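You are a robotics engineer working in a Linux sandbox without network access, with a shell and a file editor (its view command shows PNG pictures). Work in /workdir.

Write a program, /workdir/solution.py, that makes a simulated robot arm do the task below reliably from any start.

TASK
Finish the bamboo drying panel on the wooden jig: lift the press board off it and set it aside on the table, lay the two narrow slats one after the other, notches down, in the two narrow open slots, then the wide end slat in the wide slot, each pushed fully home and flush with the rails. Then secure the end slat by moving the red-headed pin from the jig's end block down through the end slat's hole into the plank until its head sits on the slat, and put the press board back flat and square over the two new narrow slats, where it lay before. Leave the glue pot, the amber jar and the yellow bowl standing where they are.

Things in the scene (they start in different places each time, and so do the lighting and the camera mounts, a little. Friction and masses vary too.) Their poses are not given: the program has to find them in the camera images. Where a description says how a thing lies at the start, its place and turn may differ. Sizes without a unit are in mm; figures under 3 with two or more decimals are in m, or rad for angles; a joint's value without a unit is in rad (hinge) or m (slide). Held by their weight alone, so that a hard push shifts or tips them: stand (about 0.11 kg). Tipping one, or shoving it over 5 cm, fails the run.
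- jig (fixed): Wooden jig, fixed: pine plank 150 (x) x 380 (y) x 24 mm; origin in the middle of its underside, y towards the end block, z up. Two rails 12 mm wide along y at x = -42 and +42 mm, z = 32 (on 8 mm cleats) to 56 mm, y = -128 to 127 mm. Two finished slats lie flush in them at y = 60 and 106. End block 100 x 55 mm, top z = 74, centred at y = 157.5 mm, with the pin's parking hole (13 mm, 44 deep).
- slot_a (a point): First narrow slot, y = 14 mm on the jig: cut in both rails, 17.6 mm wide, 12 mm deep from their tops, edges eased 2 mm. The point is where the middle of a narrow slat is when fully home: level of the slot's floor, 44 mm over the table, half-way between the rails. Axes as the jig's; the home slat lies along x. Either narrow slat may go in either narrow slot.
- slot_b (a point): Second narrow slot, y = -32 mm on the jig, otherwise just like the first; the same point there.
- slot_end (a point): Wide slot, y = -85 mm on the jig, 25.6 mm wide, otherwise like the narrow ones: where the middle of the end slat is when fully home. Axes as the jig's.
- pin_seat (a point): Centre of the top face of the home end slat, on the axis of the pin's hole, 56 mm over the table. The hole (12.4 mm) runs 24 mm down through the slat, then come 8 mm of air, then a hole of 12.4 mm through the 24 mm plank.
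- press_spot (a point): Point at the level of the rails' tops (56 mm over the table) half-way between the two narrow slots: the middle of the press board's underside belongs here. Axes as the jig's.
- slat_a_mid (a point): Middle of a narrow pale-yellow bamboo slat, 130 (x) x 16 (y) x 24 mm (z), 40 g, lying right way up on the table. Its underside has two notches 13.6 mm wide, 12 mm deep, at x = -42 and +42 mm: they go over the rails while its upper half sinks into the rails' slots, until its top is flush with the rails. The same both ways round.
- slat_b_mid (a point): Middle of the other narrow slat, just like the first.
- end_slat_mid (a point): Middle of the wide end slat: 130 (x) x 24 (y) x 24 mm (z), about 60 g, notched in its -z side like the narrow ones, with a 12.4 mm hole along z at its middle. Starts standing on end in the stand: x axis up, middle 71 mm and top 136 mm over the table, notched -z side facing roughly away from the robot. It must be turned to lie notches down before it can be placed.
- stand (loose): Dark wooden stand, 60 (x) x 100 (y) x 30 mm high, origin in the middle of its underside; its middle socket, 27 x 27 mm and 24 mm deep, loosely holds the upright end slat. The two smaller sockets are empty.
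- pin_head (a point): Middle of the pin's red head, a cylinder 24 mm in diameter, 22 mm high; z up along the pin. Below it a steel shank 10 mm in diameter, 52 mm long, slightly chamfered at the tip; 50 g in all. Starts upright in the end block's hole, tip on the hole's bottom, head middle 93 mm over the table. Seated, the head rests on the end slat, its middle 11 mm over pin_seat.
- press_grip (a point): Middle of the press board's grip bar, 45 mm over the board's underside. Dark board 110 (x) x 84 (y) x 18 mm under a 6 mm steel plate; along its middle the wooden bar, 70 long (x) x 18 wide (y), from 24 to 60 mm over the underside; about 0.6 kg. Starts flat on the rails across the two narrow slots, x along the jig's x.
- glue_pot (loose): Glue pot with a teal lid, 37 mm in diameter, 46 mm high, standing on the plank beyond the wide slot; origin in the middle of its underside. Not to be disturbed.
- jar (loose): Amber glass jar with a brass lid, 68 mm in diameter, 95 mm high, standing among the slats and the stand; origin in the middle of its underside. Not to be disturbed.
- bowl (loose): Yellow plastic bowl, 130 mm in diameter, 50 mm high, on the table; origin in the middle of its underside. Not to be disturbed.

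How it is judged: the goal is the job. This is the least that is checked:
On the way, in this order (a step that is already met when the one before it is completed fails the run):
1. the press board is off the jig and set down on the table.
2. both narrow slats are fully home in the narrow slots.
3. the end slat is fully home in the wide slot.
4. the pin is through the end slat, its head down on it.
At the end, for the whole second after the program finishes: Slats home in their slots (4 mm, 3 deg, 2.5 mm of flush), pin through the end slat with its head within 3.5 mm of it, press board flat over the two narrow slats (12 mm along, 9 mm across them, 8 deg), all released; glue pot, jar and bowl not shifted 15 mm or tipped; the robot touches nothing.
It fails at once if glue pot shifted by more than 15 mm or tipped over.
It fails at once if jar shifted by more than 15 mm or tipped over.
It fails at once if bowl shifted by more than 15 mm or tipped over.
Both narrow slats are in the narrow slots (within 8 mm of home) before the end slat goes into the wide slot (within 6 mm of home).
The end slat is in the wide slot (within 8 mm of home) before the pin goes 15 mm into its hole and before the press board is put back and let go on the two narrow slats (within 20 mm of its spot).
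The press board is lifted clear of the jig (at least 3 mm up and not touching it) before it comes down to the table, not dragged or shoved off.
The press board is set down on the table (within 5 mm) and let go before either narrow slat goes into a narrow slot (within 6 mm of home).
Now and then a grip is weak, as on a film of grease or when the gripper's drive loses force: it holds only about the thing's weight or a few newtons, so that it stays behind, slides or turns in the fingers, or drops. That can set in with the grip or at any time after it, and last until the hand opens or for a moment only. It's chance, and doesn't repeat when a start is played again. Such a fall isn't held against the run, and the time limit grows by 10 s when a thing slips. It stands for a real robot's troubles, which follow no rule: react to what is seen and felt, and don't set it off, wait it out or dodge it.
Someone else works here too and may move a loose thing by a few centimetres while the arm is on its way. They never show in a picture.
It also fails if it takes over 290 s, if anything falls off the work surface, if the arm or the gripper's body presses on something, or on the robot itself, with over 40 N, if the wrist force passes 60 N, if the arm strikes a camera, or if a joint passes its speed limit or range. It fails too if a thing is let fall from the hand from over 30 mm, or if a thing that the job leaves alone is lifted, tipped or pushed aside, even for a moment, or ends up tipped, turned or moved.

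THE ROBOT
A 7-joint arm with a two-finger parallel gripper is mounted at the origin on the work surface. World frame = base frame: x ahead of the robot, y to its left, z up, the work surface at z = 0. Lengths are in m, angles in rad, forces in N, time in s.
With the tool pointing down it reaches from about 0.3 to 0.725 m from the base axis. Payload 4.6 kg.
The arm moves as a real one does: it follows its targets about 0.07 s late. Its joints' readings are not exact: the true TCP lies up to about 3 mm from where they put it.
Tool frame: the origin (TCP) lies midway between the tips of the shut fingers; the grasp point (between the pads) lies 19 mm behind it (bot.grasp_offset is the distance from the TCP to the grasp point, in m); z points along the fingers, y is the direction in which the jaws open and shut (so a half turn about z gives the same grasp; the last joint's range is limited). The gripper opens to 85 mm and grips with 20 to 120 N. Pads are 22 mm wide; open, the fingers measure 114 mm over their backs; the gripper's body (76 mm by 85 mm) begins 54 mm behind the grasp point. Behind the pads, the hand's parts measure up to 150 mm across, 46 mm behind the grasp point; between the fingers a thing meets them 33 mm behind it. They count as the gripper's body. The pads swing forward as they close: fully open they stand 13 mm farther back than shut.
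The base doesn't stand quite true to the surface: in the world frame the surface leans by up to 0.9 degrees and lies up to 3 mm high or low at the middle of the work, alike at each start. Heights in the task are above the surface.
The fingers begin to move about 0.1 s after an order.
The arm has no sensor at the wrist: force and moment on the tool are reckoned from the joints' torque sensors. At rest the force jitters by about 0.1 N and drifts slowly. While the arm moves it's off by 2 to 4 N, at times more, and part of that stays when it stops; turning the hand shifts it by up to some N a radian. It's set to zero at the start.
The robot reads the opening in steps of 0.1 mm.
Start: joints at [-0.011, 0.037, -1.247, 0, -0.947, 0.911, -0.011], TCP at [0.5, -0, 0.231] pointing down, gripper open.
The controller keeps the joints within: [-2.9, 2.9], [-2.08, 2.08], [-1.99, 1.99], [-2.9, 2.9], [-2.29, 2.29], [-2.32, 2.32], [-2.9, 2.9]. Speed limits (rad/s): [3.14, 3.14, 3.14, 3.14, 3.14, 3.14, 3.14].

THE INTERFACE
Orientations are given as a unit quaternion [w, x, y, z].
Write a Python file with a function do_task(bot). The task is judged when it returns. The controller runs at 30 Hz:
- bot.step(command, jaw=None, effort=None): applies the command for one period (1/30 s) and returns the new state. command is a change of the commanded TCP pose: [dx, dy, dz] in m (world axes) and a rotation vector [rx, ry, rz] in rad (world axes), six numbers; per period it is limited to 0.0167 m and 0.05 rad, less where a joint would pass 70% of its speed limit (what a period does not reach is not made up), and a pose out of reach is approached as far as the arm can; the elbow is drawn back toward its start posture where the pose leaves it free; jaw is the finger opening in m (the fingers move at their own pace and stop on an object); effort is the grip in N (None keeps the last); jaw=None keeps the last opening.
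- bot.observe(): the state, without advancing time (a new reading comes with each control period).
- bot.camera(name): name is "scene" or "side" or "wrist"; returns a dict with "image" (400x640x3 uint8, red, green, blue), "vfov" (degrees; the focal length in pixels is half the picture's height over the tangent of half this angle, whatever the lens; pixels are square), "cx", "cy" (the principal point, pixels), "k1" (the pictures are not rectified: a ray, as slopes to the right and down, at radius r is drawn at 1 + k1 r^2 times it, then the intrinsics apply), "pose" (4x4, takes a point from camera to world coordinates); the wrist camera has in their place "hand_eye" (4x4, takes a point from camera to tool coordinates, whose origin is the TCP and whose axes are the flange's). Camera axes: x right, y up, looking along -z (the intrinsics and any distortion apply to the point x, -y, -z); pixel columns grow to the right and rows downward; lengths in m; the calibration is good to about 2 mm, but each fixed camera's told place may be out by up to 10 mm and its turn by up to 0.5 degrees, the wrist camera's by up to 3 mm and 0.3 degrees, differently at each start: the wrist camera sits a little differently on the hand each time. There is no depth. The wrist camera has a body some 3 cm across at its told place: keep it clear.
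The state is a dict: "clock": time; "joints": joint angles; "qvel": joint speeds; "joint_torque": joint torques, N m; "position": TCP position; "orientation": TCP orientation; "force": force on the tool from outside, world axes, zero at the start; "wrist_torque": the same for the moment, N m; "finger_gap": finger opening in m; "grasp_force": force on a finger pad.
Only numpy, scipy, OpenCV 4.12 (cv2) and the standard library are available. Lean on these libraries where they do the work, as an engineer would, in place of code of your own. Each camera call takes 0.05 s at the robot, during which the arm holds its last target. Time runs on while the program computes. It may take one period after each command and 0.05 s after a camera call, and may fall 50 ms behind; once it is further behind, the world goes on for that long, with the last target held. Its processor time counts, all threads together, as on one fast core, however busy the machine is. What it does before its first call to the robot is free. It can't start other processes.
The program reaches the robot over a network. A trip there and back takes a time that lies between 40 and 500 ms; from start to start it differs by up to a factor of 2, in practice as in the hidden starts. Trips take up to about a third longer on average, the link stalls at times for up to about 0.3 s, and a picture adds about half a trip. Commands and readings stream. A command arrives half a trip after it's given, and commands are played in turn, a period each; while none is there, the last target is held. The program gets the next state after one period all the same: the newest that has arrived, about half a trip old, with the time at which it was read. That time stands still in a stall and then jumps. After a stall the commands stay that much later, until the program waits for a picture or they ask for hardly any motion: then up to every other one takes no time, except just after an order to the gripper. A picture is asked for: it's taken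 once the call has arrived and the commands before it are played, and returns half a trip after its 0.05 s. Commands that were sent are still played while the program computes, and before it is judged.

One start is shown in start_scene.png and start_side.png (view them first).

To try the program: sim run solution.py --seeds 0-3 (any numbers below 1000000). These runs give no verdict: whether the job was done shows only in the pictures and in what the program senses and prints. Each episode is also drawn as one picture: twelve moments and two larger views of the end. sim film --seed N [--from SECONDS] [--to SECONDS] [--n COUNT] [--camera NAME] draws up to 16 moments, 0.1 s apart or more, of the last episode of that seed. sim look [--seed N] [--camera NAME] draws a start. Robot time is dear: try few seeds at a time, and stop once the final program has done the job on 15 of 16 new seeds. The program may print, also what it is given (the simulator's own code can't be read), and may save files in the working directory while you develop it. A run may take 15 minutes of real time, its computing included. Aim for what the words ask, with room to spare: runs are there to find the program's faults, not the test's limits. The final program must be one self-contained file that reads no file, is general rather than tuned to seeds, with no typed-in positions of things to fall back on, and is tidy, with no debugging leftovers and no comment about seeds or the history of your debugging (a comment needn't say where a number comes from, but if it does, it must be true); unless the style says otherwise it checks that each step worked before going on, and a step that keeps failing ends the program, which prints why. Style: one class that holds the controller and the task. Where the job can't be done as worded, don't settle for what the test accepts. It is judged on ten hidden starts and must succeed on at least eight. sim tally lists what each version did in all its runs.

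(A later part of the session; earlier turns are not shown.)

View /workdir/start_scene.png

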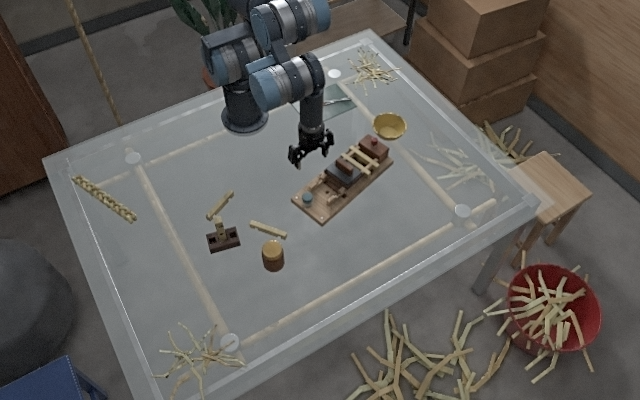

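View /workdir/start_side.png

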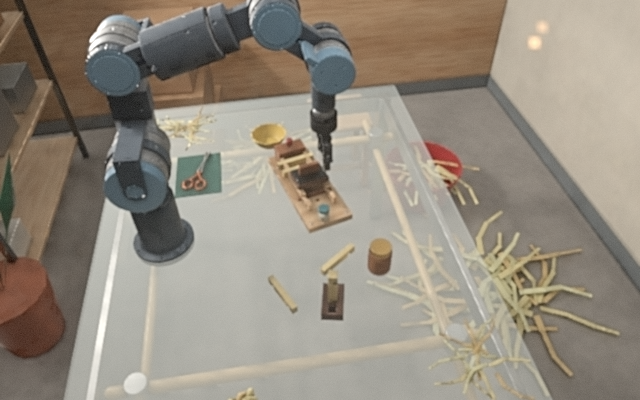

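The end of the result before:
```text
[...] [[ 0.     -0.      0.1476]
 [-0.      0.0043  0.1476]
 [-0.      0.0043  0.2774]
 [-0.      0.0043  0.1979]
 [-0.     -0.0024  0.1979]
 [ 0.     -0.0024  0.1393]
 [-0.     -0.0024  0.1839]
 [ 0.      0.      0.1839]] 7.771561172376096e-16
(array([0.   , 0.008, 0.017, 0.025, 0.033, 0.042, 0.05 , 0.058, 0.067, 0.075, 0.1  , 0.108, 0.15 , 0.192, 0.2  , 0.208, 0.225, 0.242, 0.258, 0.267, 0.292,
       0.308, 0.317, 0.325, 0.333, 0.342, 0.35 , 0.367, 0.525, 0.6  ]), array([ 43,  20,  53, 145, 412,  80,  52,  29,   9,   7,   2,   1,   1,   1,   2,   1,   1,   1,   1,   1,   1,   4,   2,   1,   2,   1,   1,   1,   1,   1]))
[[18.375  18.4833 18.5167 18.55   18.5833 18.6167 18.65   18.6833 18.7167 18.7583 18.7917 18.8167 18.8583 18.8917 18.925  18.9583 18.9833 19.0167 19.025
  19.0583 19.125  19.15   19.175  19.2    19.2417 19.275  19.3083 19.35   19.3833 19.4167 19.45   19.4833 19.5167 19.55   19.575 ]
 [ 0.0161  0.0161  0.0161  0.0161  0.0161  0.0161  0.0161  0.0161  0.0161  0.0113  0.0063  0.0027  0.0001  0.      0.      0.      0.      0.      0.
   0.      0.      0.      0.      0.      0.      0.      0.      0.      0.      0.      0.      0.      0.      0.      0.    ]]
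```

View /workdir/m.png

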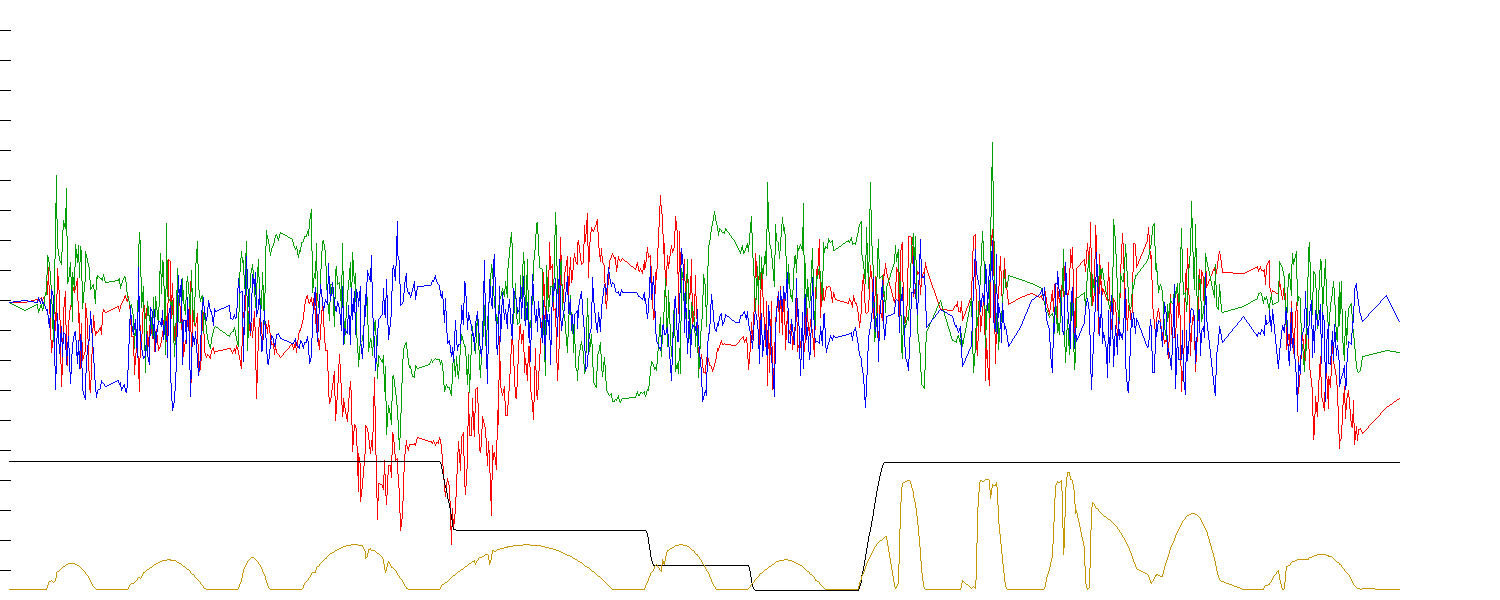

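```bash
cd /workdir; cat > probe.py <<'E'
import numpy as np, pickle, time, os
from scipy.spatial.transform import Rotation as Ro
def do_task(bot):
    pics=[]
    s=bot.observe()
    p=np.array(s['position']); R=Ro.from_quat(s['orientation'],scalar_first=True); R0=R
    def go(q,Q,**k):
        nonlocal p,R
        d=np.array(q)-p; r=(Q*R.inv()).as_rotvec()
        n=int(max(np.linalg.norm(d)/.008,np.linalg.norm(r)/.03,8))
        u=np.linspace(0,1,n+1); u=np.diff(u*u*(3-2*u))
        for a in u:
            p=p+d*a; R=Ro.from_rotvec(r*a)*R
            bot.step(np.r_[d*a,r*a],**k)
        for i in range(9): bot.step(np.zeros(6))
        c=bot.camera('wrist'); s=bot.observe(); pics.append(('wrist',c,s)); print(s['clock'],np.round(s['position']-p,4),np.abs(s['qvel']).max().round(4))
    Z=lambda a:Ro.from_euler('z',a,degrees=True)
    go([.46,-.28,.34],R0)
    go([.46,-.05,.34],R0)
    go([.46,.2,.34],R0)
    go([.5,.12,.2],Z(80)*R0)
    go([.5,.22,.2],Z(-70)*R0)
    go([.46,.16,.18],R0)
    pickle.dump(pics,open(f'data/survey{len(os.listdir("data"))}.pkl','wb'))
E
time sim run probe.py --seeds 1-6 | grep -v '^    '; ls data;  python3 -c "
import cv2,numpy as np,pickle
R=[]
for i in range(1,7):
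  pics=pickle.load(open(f'data/survey{i}.pkl','rb'))
  print([np.abs(s['qvel']).max().round(4) for n,c,s in pics],pics[0][1]['hand_eye'][:3,3],pics[0][1]['vfov'],pics[0][1]['k1'],pics[-1][2]['clock'])
  R.append(np.hstack([c['image'][...,::-1] for n,c,s in pics[2::-1]]))
cv2.imwrite('m.png',np.vstack(R[:3]));cv2.imwrite('m2.png',np.vstack(R[3:]))
"
```

View /workdir/m.png

View /workdir/m2.png

```text
seed 1: ran (14.43 s)
  peaks (forces smoothed over 0.04 s; joint_speed as a share of its limit): {'wrist_N': 2.62, 'joint_speed': 0.49}
  printed:
seed 2: ran (13.98 s)
  peaks (forces smoothed over 0.04 s; joint_speed as a share of its limit): {'wrist_N': 1.83, 'joint_speed': 0.49}
  printed:
seed 3: ran (13.65 s)
  peaks (forces smoothed over 0.04 s; joint_speed as a share of its limit): {'wrist_N': 1.37, 'joint_speed': 0.5}
  printed:
seed 4: ran (14.07 s)
  peaks (forces smoothed over 0.04 s; joint_speed as a share of its limit): {'wrist_N': 3.55, 'joint_speed': 0.49}
  printed:
seed 5: ran (13.66 s)
  peaks (forces smoothed over 0.04 s; joint_speed as a share of its limit): {'wrist_N': 3.28, 'joint_speed': 0.5}
  printed:
seed 6: ran (14.57 s)
  peaks (forces smoothed over 0.04 s; joint_speed as a share of its limit): {'wrist_N': 2.87, 'joint_speed': 0.51}
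  printed:
seed 1 drawn, picture: /workdir/pics/film_7_1.png
seed 2 drawn, picture: /workdir/pics/film_7_2.png
seed 3 drawn, picture: /workdir/pics/film_7_3.png
seed 4 drawn, picture: /workdir/pics/film_7_4.png
seed 5 drawn, picture: /workdir/pics/film_7_5.png
seed 6 drawn, picture: /workdir/pics/film_7_6.png
6 run
probe0.pkl
survey1.pkl
survey2.pkl
survey3.pkl
survey4.pkl
survey5.pkl
survey6.pkl
[np.float64(0.0024), np.float64(0.0025), np.float64(0.0017), np.float64(0.0012), np.float64(0.0019), np.float64(0.0027)] [ 0.06583117 -0.01051735 -0.14228883] 67.58273504188801 0.013733085425184945 12.2917
[np.float64(0.0025), np.float64(0.0027), np.float64(0.0033), np.float64(0.0023), np.float64(0.0029), np.float64(0.0018)] [ 0.06583231 -0.01051965 -0.1422893 ] 67.58273504188801 0.013733085425184945 12.6833
[np.float64(0.002), np.float64(0.0009), np.float64(0.0024), np.float64(0.0018), np.float64(0.0018), np.float64(0.0015)] [ 0.06582973 -0.01051714 -0.14229188] 67.58273504188801 0.013733085425184945 12.575
[np.float64(0.002), np.float64(0.0025), np.float64(0.0027), np.float64(0.0025), np.float64(0.0031), np.float64(0.0023)] [ 0.06583168 -0.01051865 -0.14228939] 67.58273504188801 0.013733085425184945 13.0333
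[np.float64(0.004), np.float64(0.0043), np.float64(0.0045), np.float64(0.0024), np.float64(0.0023), np.float64(0.0034)] [ 0.06582963 -0.01051641 -0.1422911 ] 67.58273504188801 0.013733085425184945 12.3
[np.float64(0.003), np.float64(0.0015), np.float64(0.0017), np.float64(0.0023), np.float64(0.0022), np.float64(0.0037)] [ 0.0658317  -0.01051837 -0.14228898] 67.58273504188801 0.013733085425184945 13.1417

real	0m52.526s
user	0m0.037s
sys	0m0.016s
```

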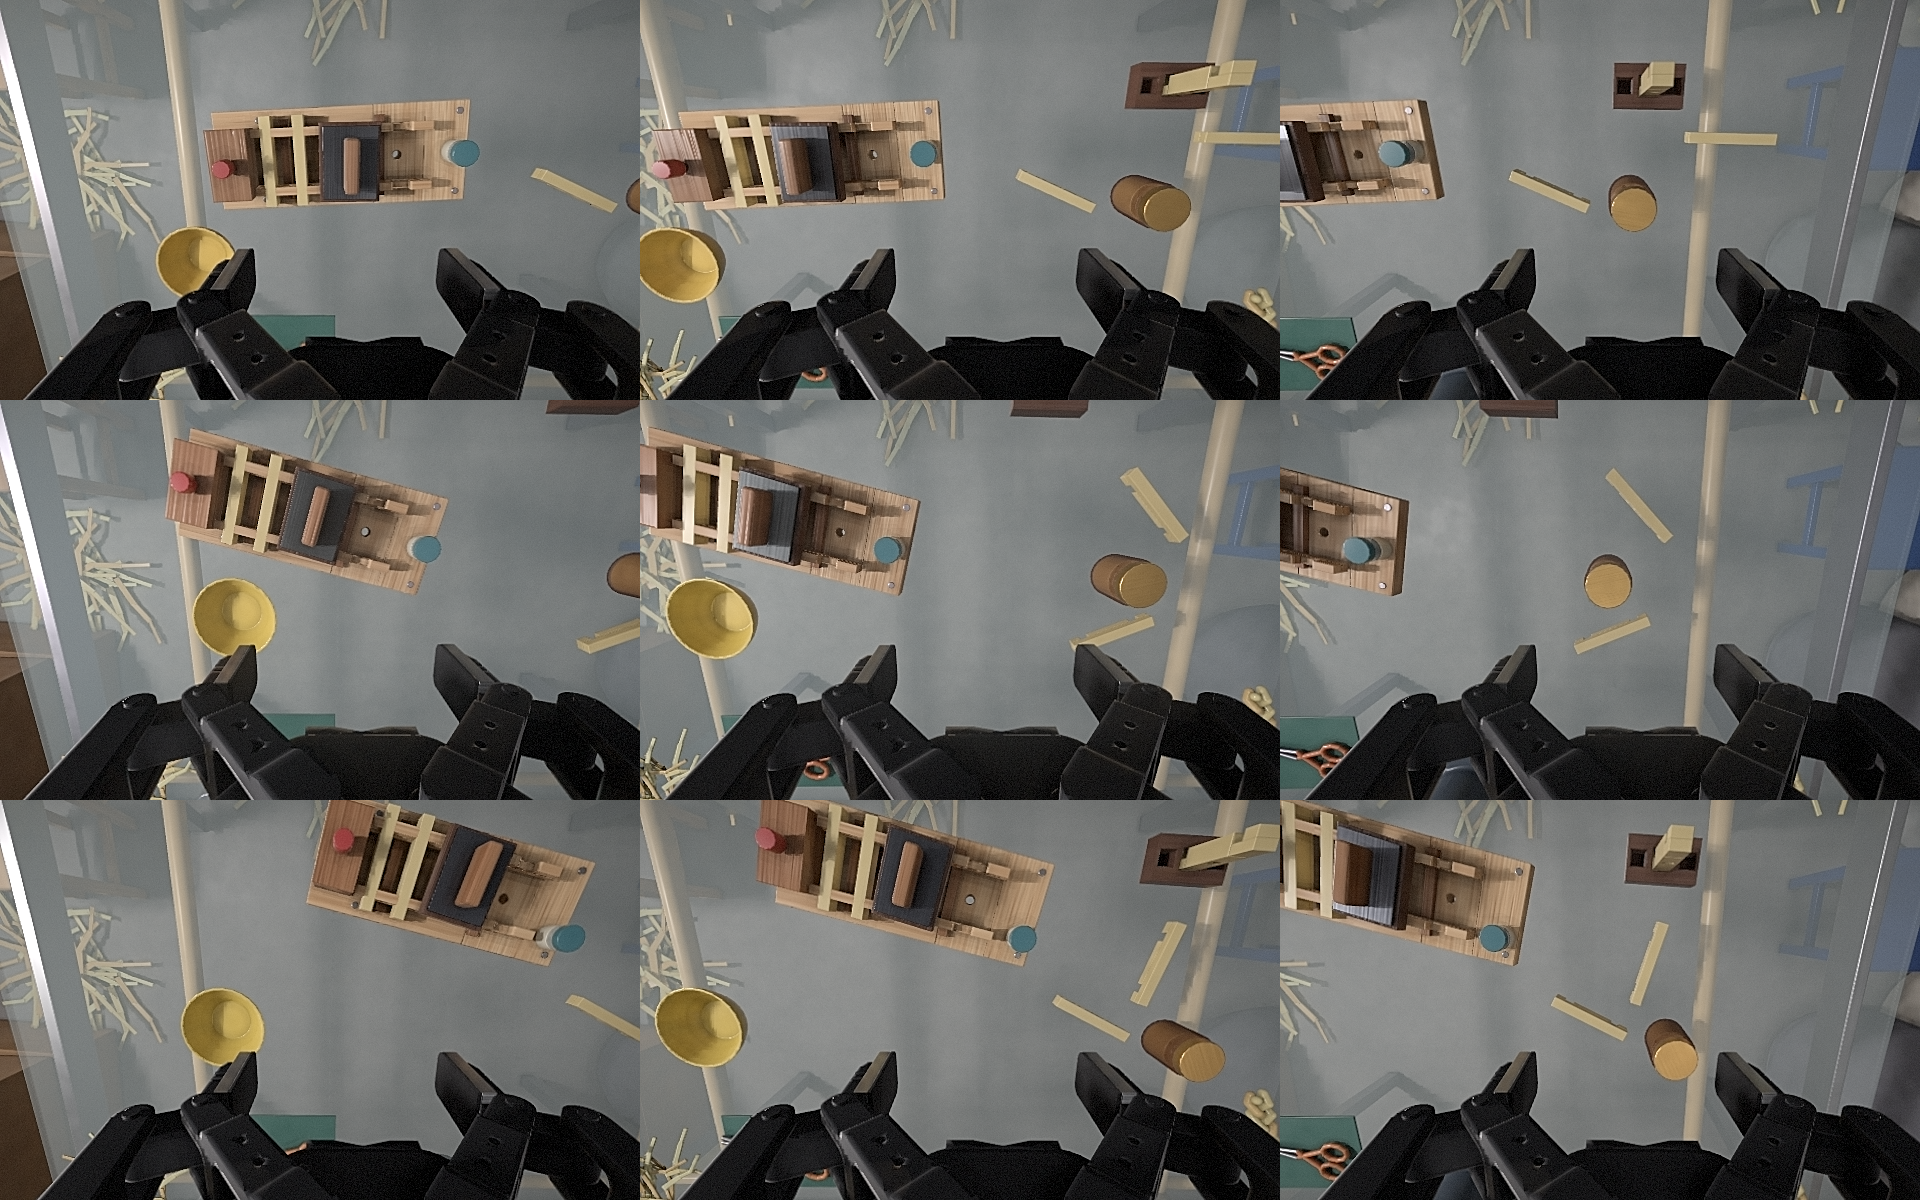

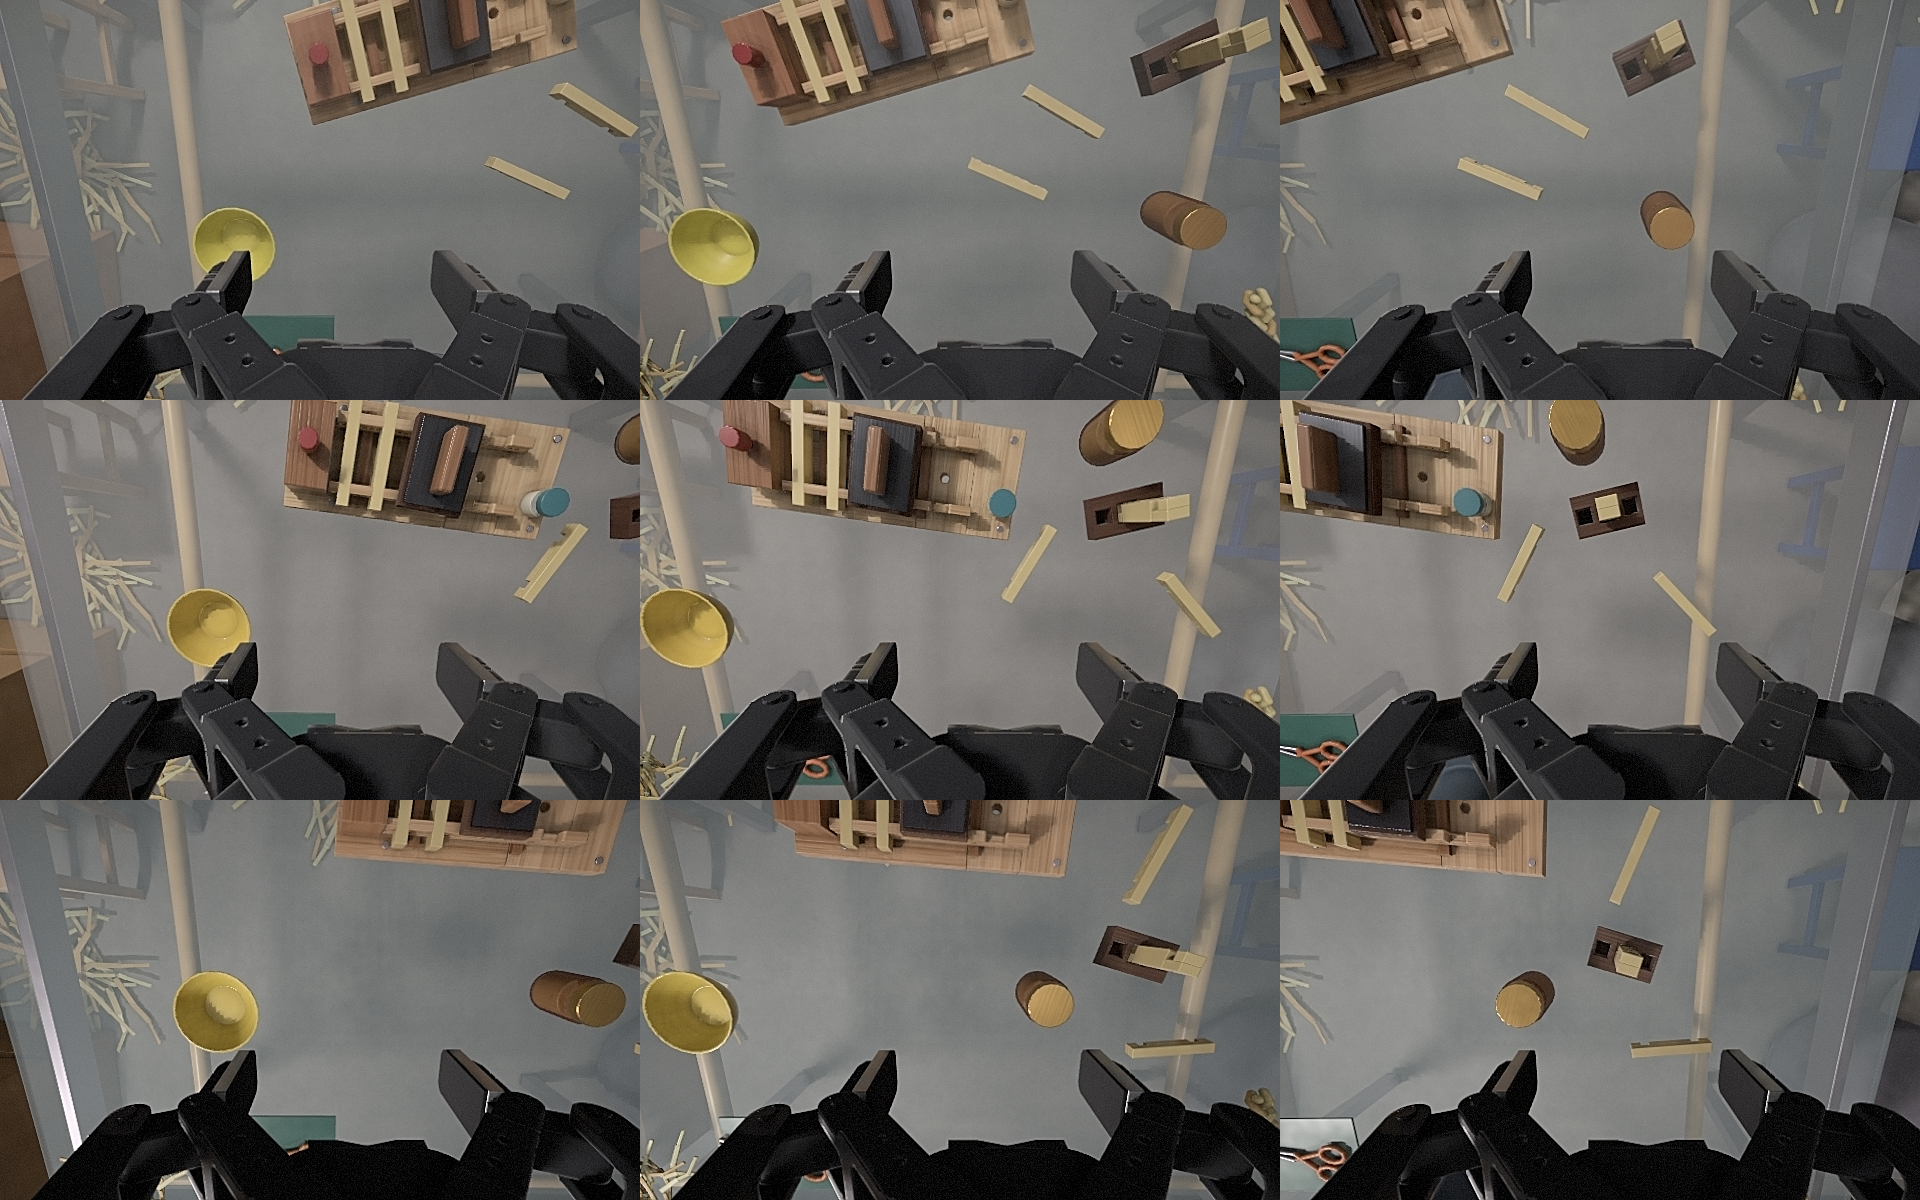

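```bash
cd /workdir; cat > col.py <<'E'
import cv2,numpy as np,pickle
R=[]
H=np.zeros((100,120))
for i in range(1,7):
  pics=pickle.load(open(f'data/survey{i}.pkl','rb'))
  im=pics[1][1]['image']
  f=cv2.GaussianBlur(im.astype(np.float32)/255,(0,0),1)
  h,s,v=cv2.split(cv2.cvtColor(f,cv2.COLOR_RGB2HSV))
  hh=(h+30)%360
  o=np.zeros_like(im)
  o[(h>39)&(h<62)&(s>.27)&(v>.2)]=(0,255,255)
  o[(h>39)&(h<65)&(s>.56)&(v>.2)]=(0,255,0)
  o[(h>12)&(h<=39)&(s>.30)&(v>.12)]=(0,100,200)
  o[(h>30)&(h<=39)&(s>.48)&(v>.12)]=(200,100,200)
  o[((h>340)|(h<5))&(s>.4)&(v>.2)]=(0,0,255)
  o[((h>340)|(h<25))&(s>.13)&(v<.36)&(v>.1)]=(255,0,0)
  R.append(o)
  def st(n,x,y):print(n,np.round([h[y,x],s[y,x],v[y,x]],2),end=' ')
  P={1:[(415,190),(525,210),(495,192),(500,100),(600,75),(30,168),(560,180),(60,260)],2:[(515,105),(505,185),(470,175),(410,8),(470,235),(5,100),(575,100),(70,220)],3:[(450,218),(560,260),(520,240),(520,75),(625,35),(125,38),(565,140),(60,230)],4:[(420,110),(565,228),(520,210),(515,85),(610,35),(103,53),(570,140),(70,245)],5:[(390,165),(495,20),(460,45),(455,130),(535,105),(90,37),(565,150),(40,225)],6:[(520,50),(412,205),(395,180),(470,155),(550,162),(200,40),(565,90),(50,210)]}[i]
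  for n,p in zip('slat lid jar stand end pin pole bowl'.split(),P):st(n,*p)
  print()
cv2.imwrite('m.png',np.vstack([np.hstack(R[:2]),np.hstack(R[2:4]),np.hstack(R[4:])]))
E
python3 col.py
```

View /workdir/m.png

```text
slat [41.9   0.31  0.75] lid [36.03  0.53  0.48] jar [29.7   0.49  0.52] stand [19.62  0.41  0.35] end [42.12  0.33  0.67] pin [6.17 0.55 0.42] pole [39.73  0.16  0.57] bowl [41.58  0.49  0.86] 
slat [41.17  0.32  0.69] lid [35.89  0.49  0.52] jar [28.15  0.46  0.51] stand [16.5   0.31  0.32] end [41.27  0.32  0.71] pin [17.99  0.17  0.81] pole [37.06  0.2   0.65] bowl [41.97  0.61  0.54] 
slat [41.45  0.31  0.7 ] lid [35.03  0.51  0.59] jar [28.41  0.53  0.44] stand [19.88  0.39  0.32] end [41.7   0.34  0.61] pin [0.25 0.44 0.63] pole [38.54  0.15  0.51] bowl [41.85  0.63  0.49] 
slat [41.18  0.31  0.69] lid [32.43  0.48  0.48] jar [27.45  0.45  0.42] stand [18.48  0.25  0.33] end [41.05  0.33  0.62] pin [0.37 0.54 0.52] pole [35.06  0.19  0.6 ] bowl [51.62  0.53  0.65] 
slat [42.11  0.32  0.74] lid [37.52  0.52  0.66] jar [31.78  0.48  0.43] stand [18.54  0.4   0.31] end [42.04  0.32  0.71] pin [1.23 0.37 0.62] pole [35.11  0.24  0.68] bowl [42.02  0.63  0.53] 
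slat [41.05  0.34  0.63] lid [36.74  0.5   0.69] jar [25.44  0.55  0.26] stand [19.44  0.34  0.23] end [41.02  0.34  0.66] pin [33.72  0.37  0.59] pole [36.48  0.14  0.46] bowl [44.03  0.65  0.43]
```

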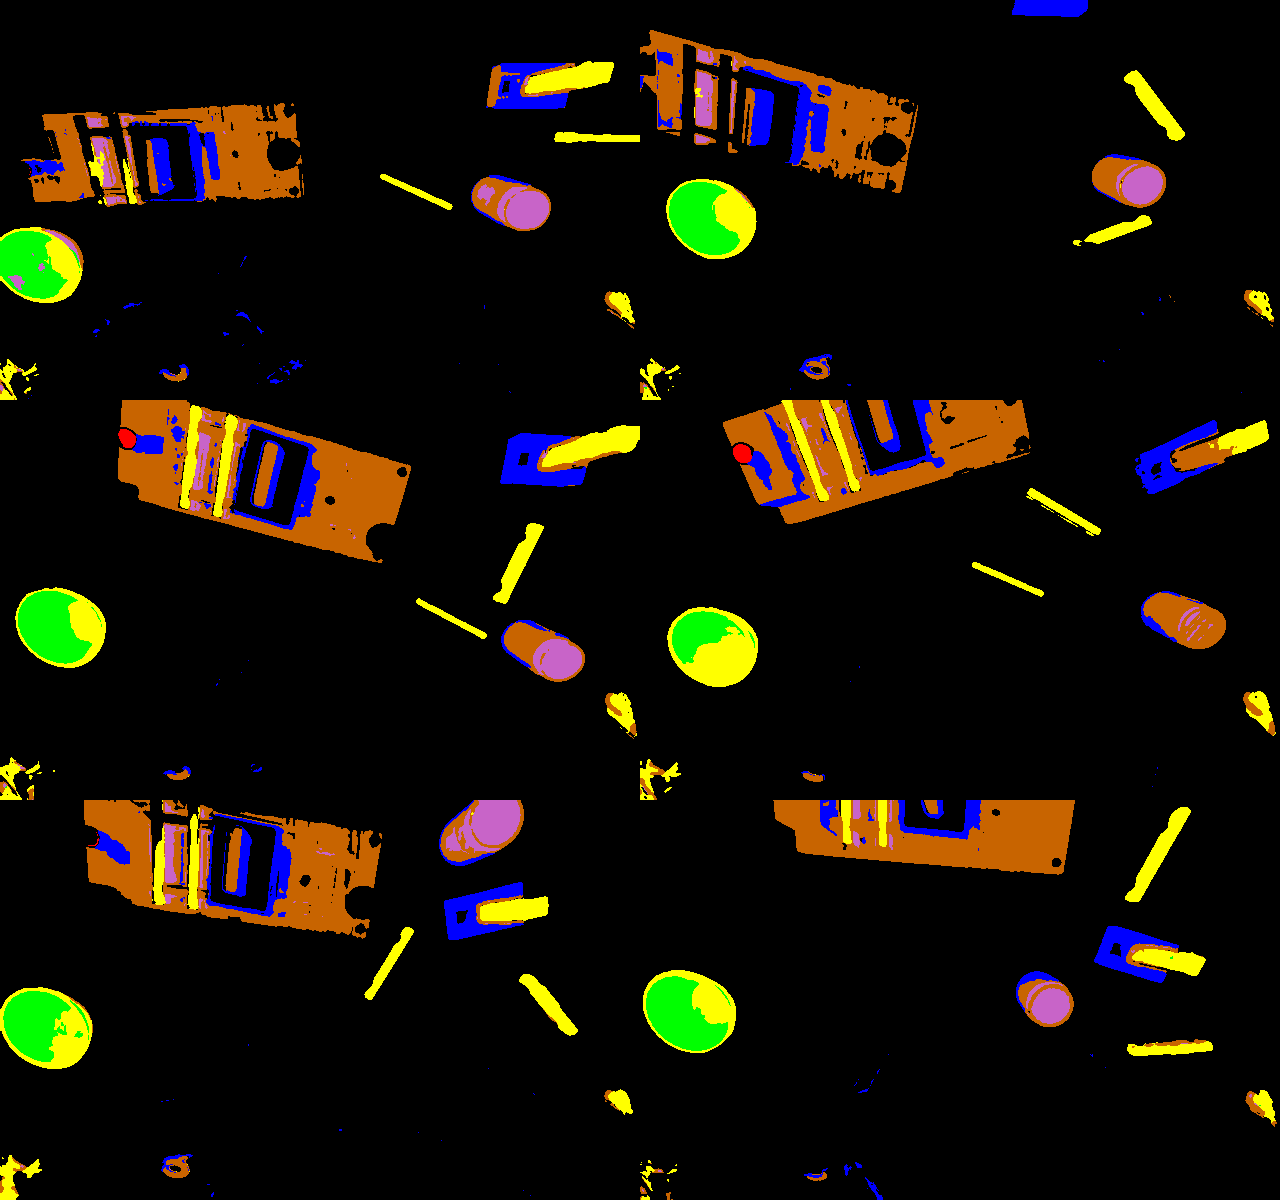

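```bash
cd /workdir; python3 -c "
import cv2,numpy as np,pickle
log,pics=pickle.load(open('data/probe0.pkl','rb'))
a=pics[9][1]['image'][50:180,200:520,::-1]
b=pics[5][1]['image'][10:140,20:340,::-1]
c=pickle.load(open('data/survey3.pkl','rb'))[4][1]['image'][0:130,150:470,::-1]
cv2.imwrite('m.png',cv2.resize(np.vstack([a,b]),None,fx=5,fy=5,interpolation=cv2.INTER_NEAREST))
print(pics[5][1]['image'][120,150:200].T)
print(pics[9][1]['image'][105:140,270].T)
R=[]
for i in range(1,7):
  pics=pickle.load(open(f'data/survey{i}.pkl','rb'))
  R.append(np.hstack([c['image'][...,::-1] for n,c,s in pics[3:]]))
cv2.imwrite('m2.png',np.vstack(R[:3]))
"
```

View /workdir/m.png

View /workdir/m2.png

```text
[[ 62  66  64  51  62  56  44  52  36   0 199 233 219 215 212 213 215 216
  218 220 215 215 218 217 217 218 218 217 223 222 191 118 130 136 137 135
  131 132 133 135 139 133 131 113  27  35  44  53  55  54]
 [ 40  43  42  29  40  34  21  30  15   0 180 214 200 196 194 195 197 197
  199 201 196 196 200 198 198 199 199 198 203 202 170  95 105 110 110 108
  104 105 107 109 114 110 109  94  11  21  30  40  42  41]
 [ 23  26  25  12  24  19   6  13   0   0 151 181 163 157 154 155 156 157
  158 161 155 155 158 156 157 157 157 156 162 160 127  51  61  65  64  62
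   59  60  62  65  71  69  73  65   0   5  18  30  32  31]]
[[149 149 147 149 151 149 153 151 174 189 189 187 182 185 184 184 186 182
  183 186 184 185 183 187 188 194 169  91 131 166 157 152 147 151 152]
 [146 146 144 145 148 145 146 142 162 175 173 170 165 168 167 166 168 164
  166 168 167 168 166 170 172 178 155  80 122 159 152 149 144 148 149]
 [144 144 141 143 144 139 136 126 139 145 137 131 125 127 126 125 127 123
  125 127 126 127 126 131 134 145 128  59 108 151 147 146 142 146 147]]
```

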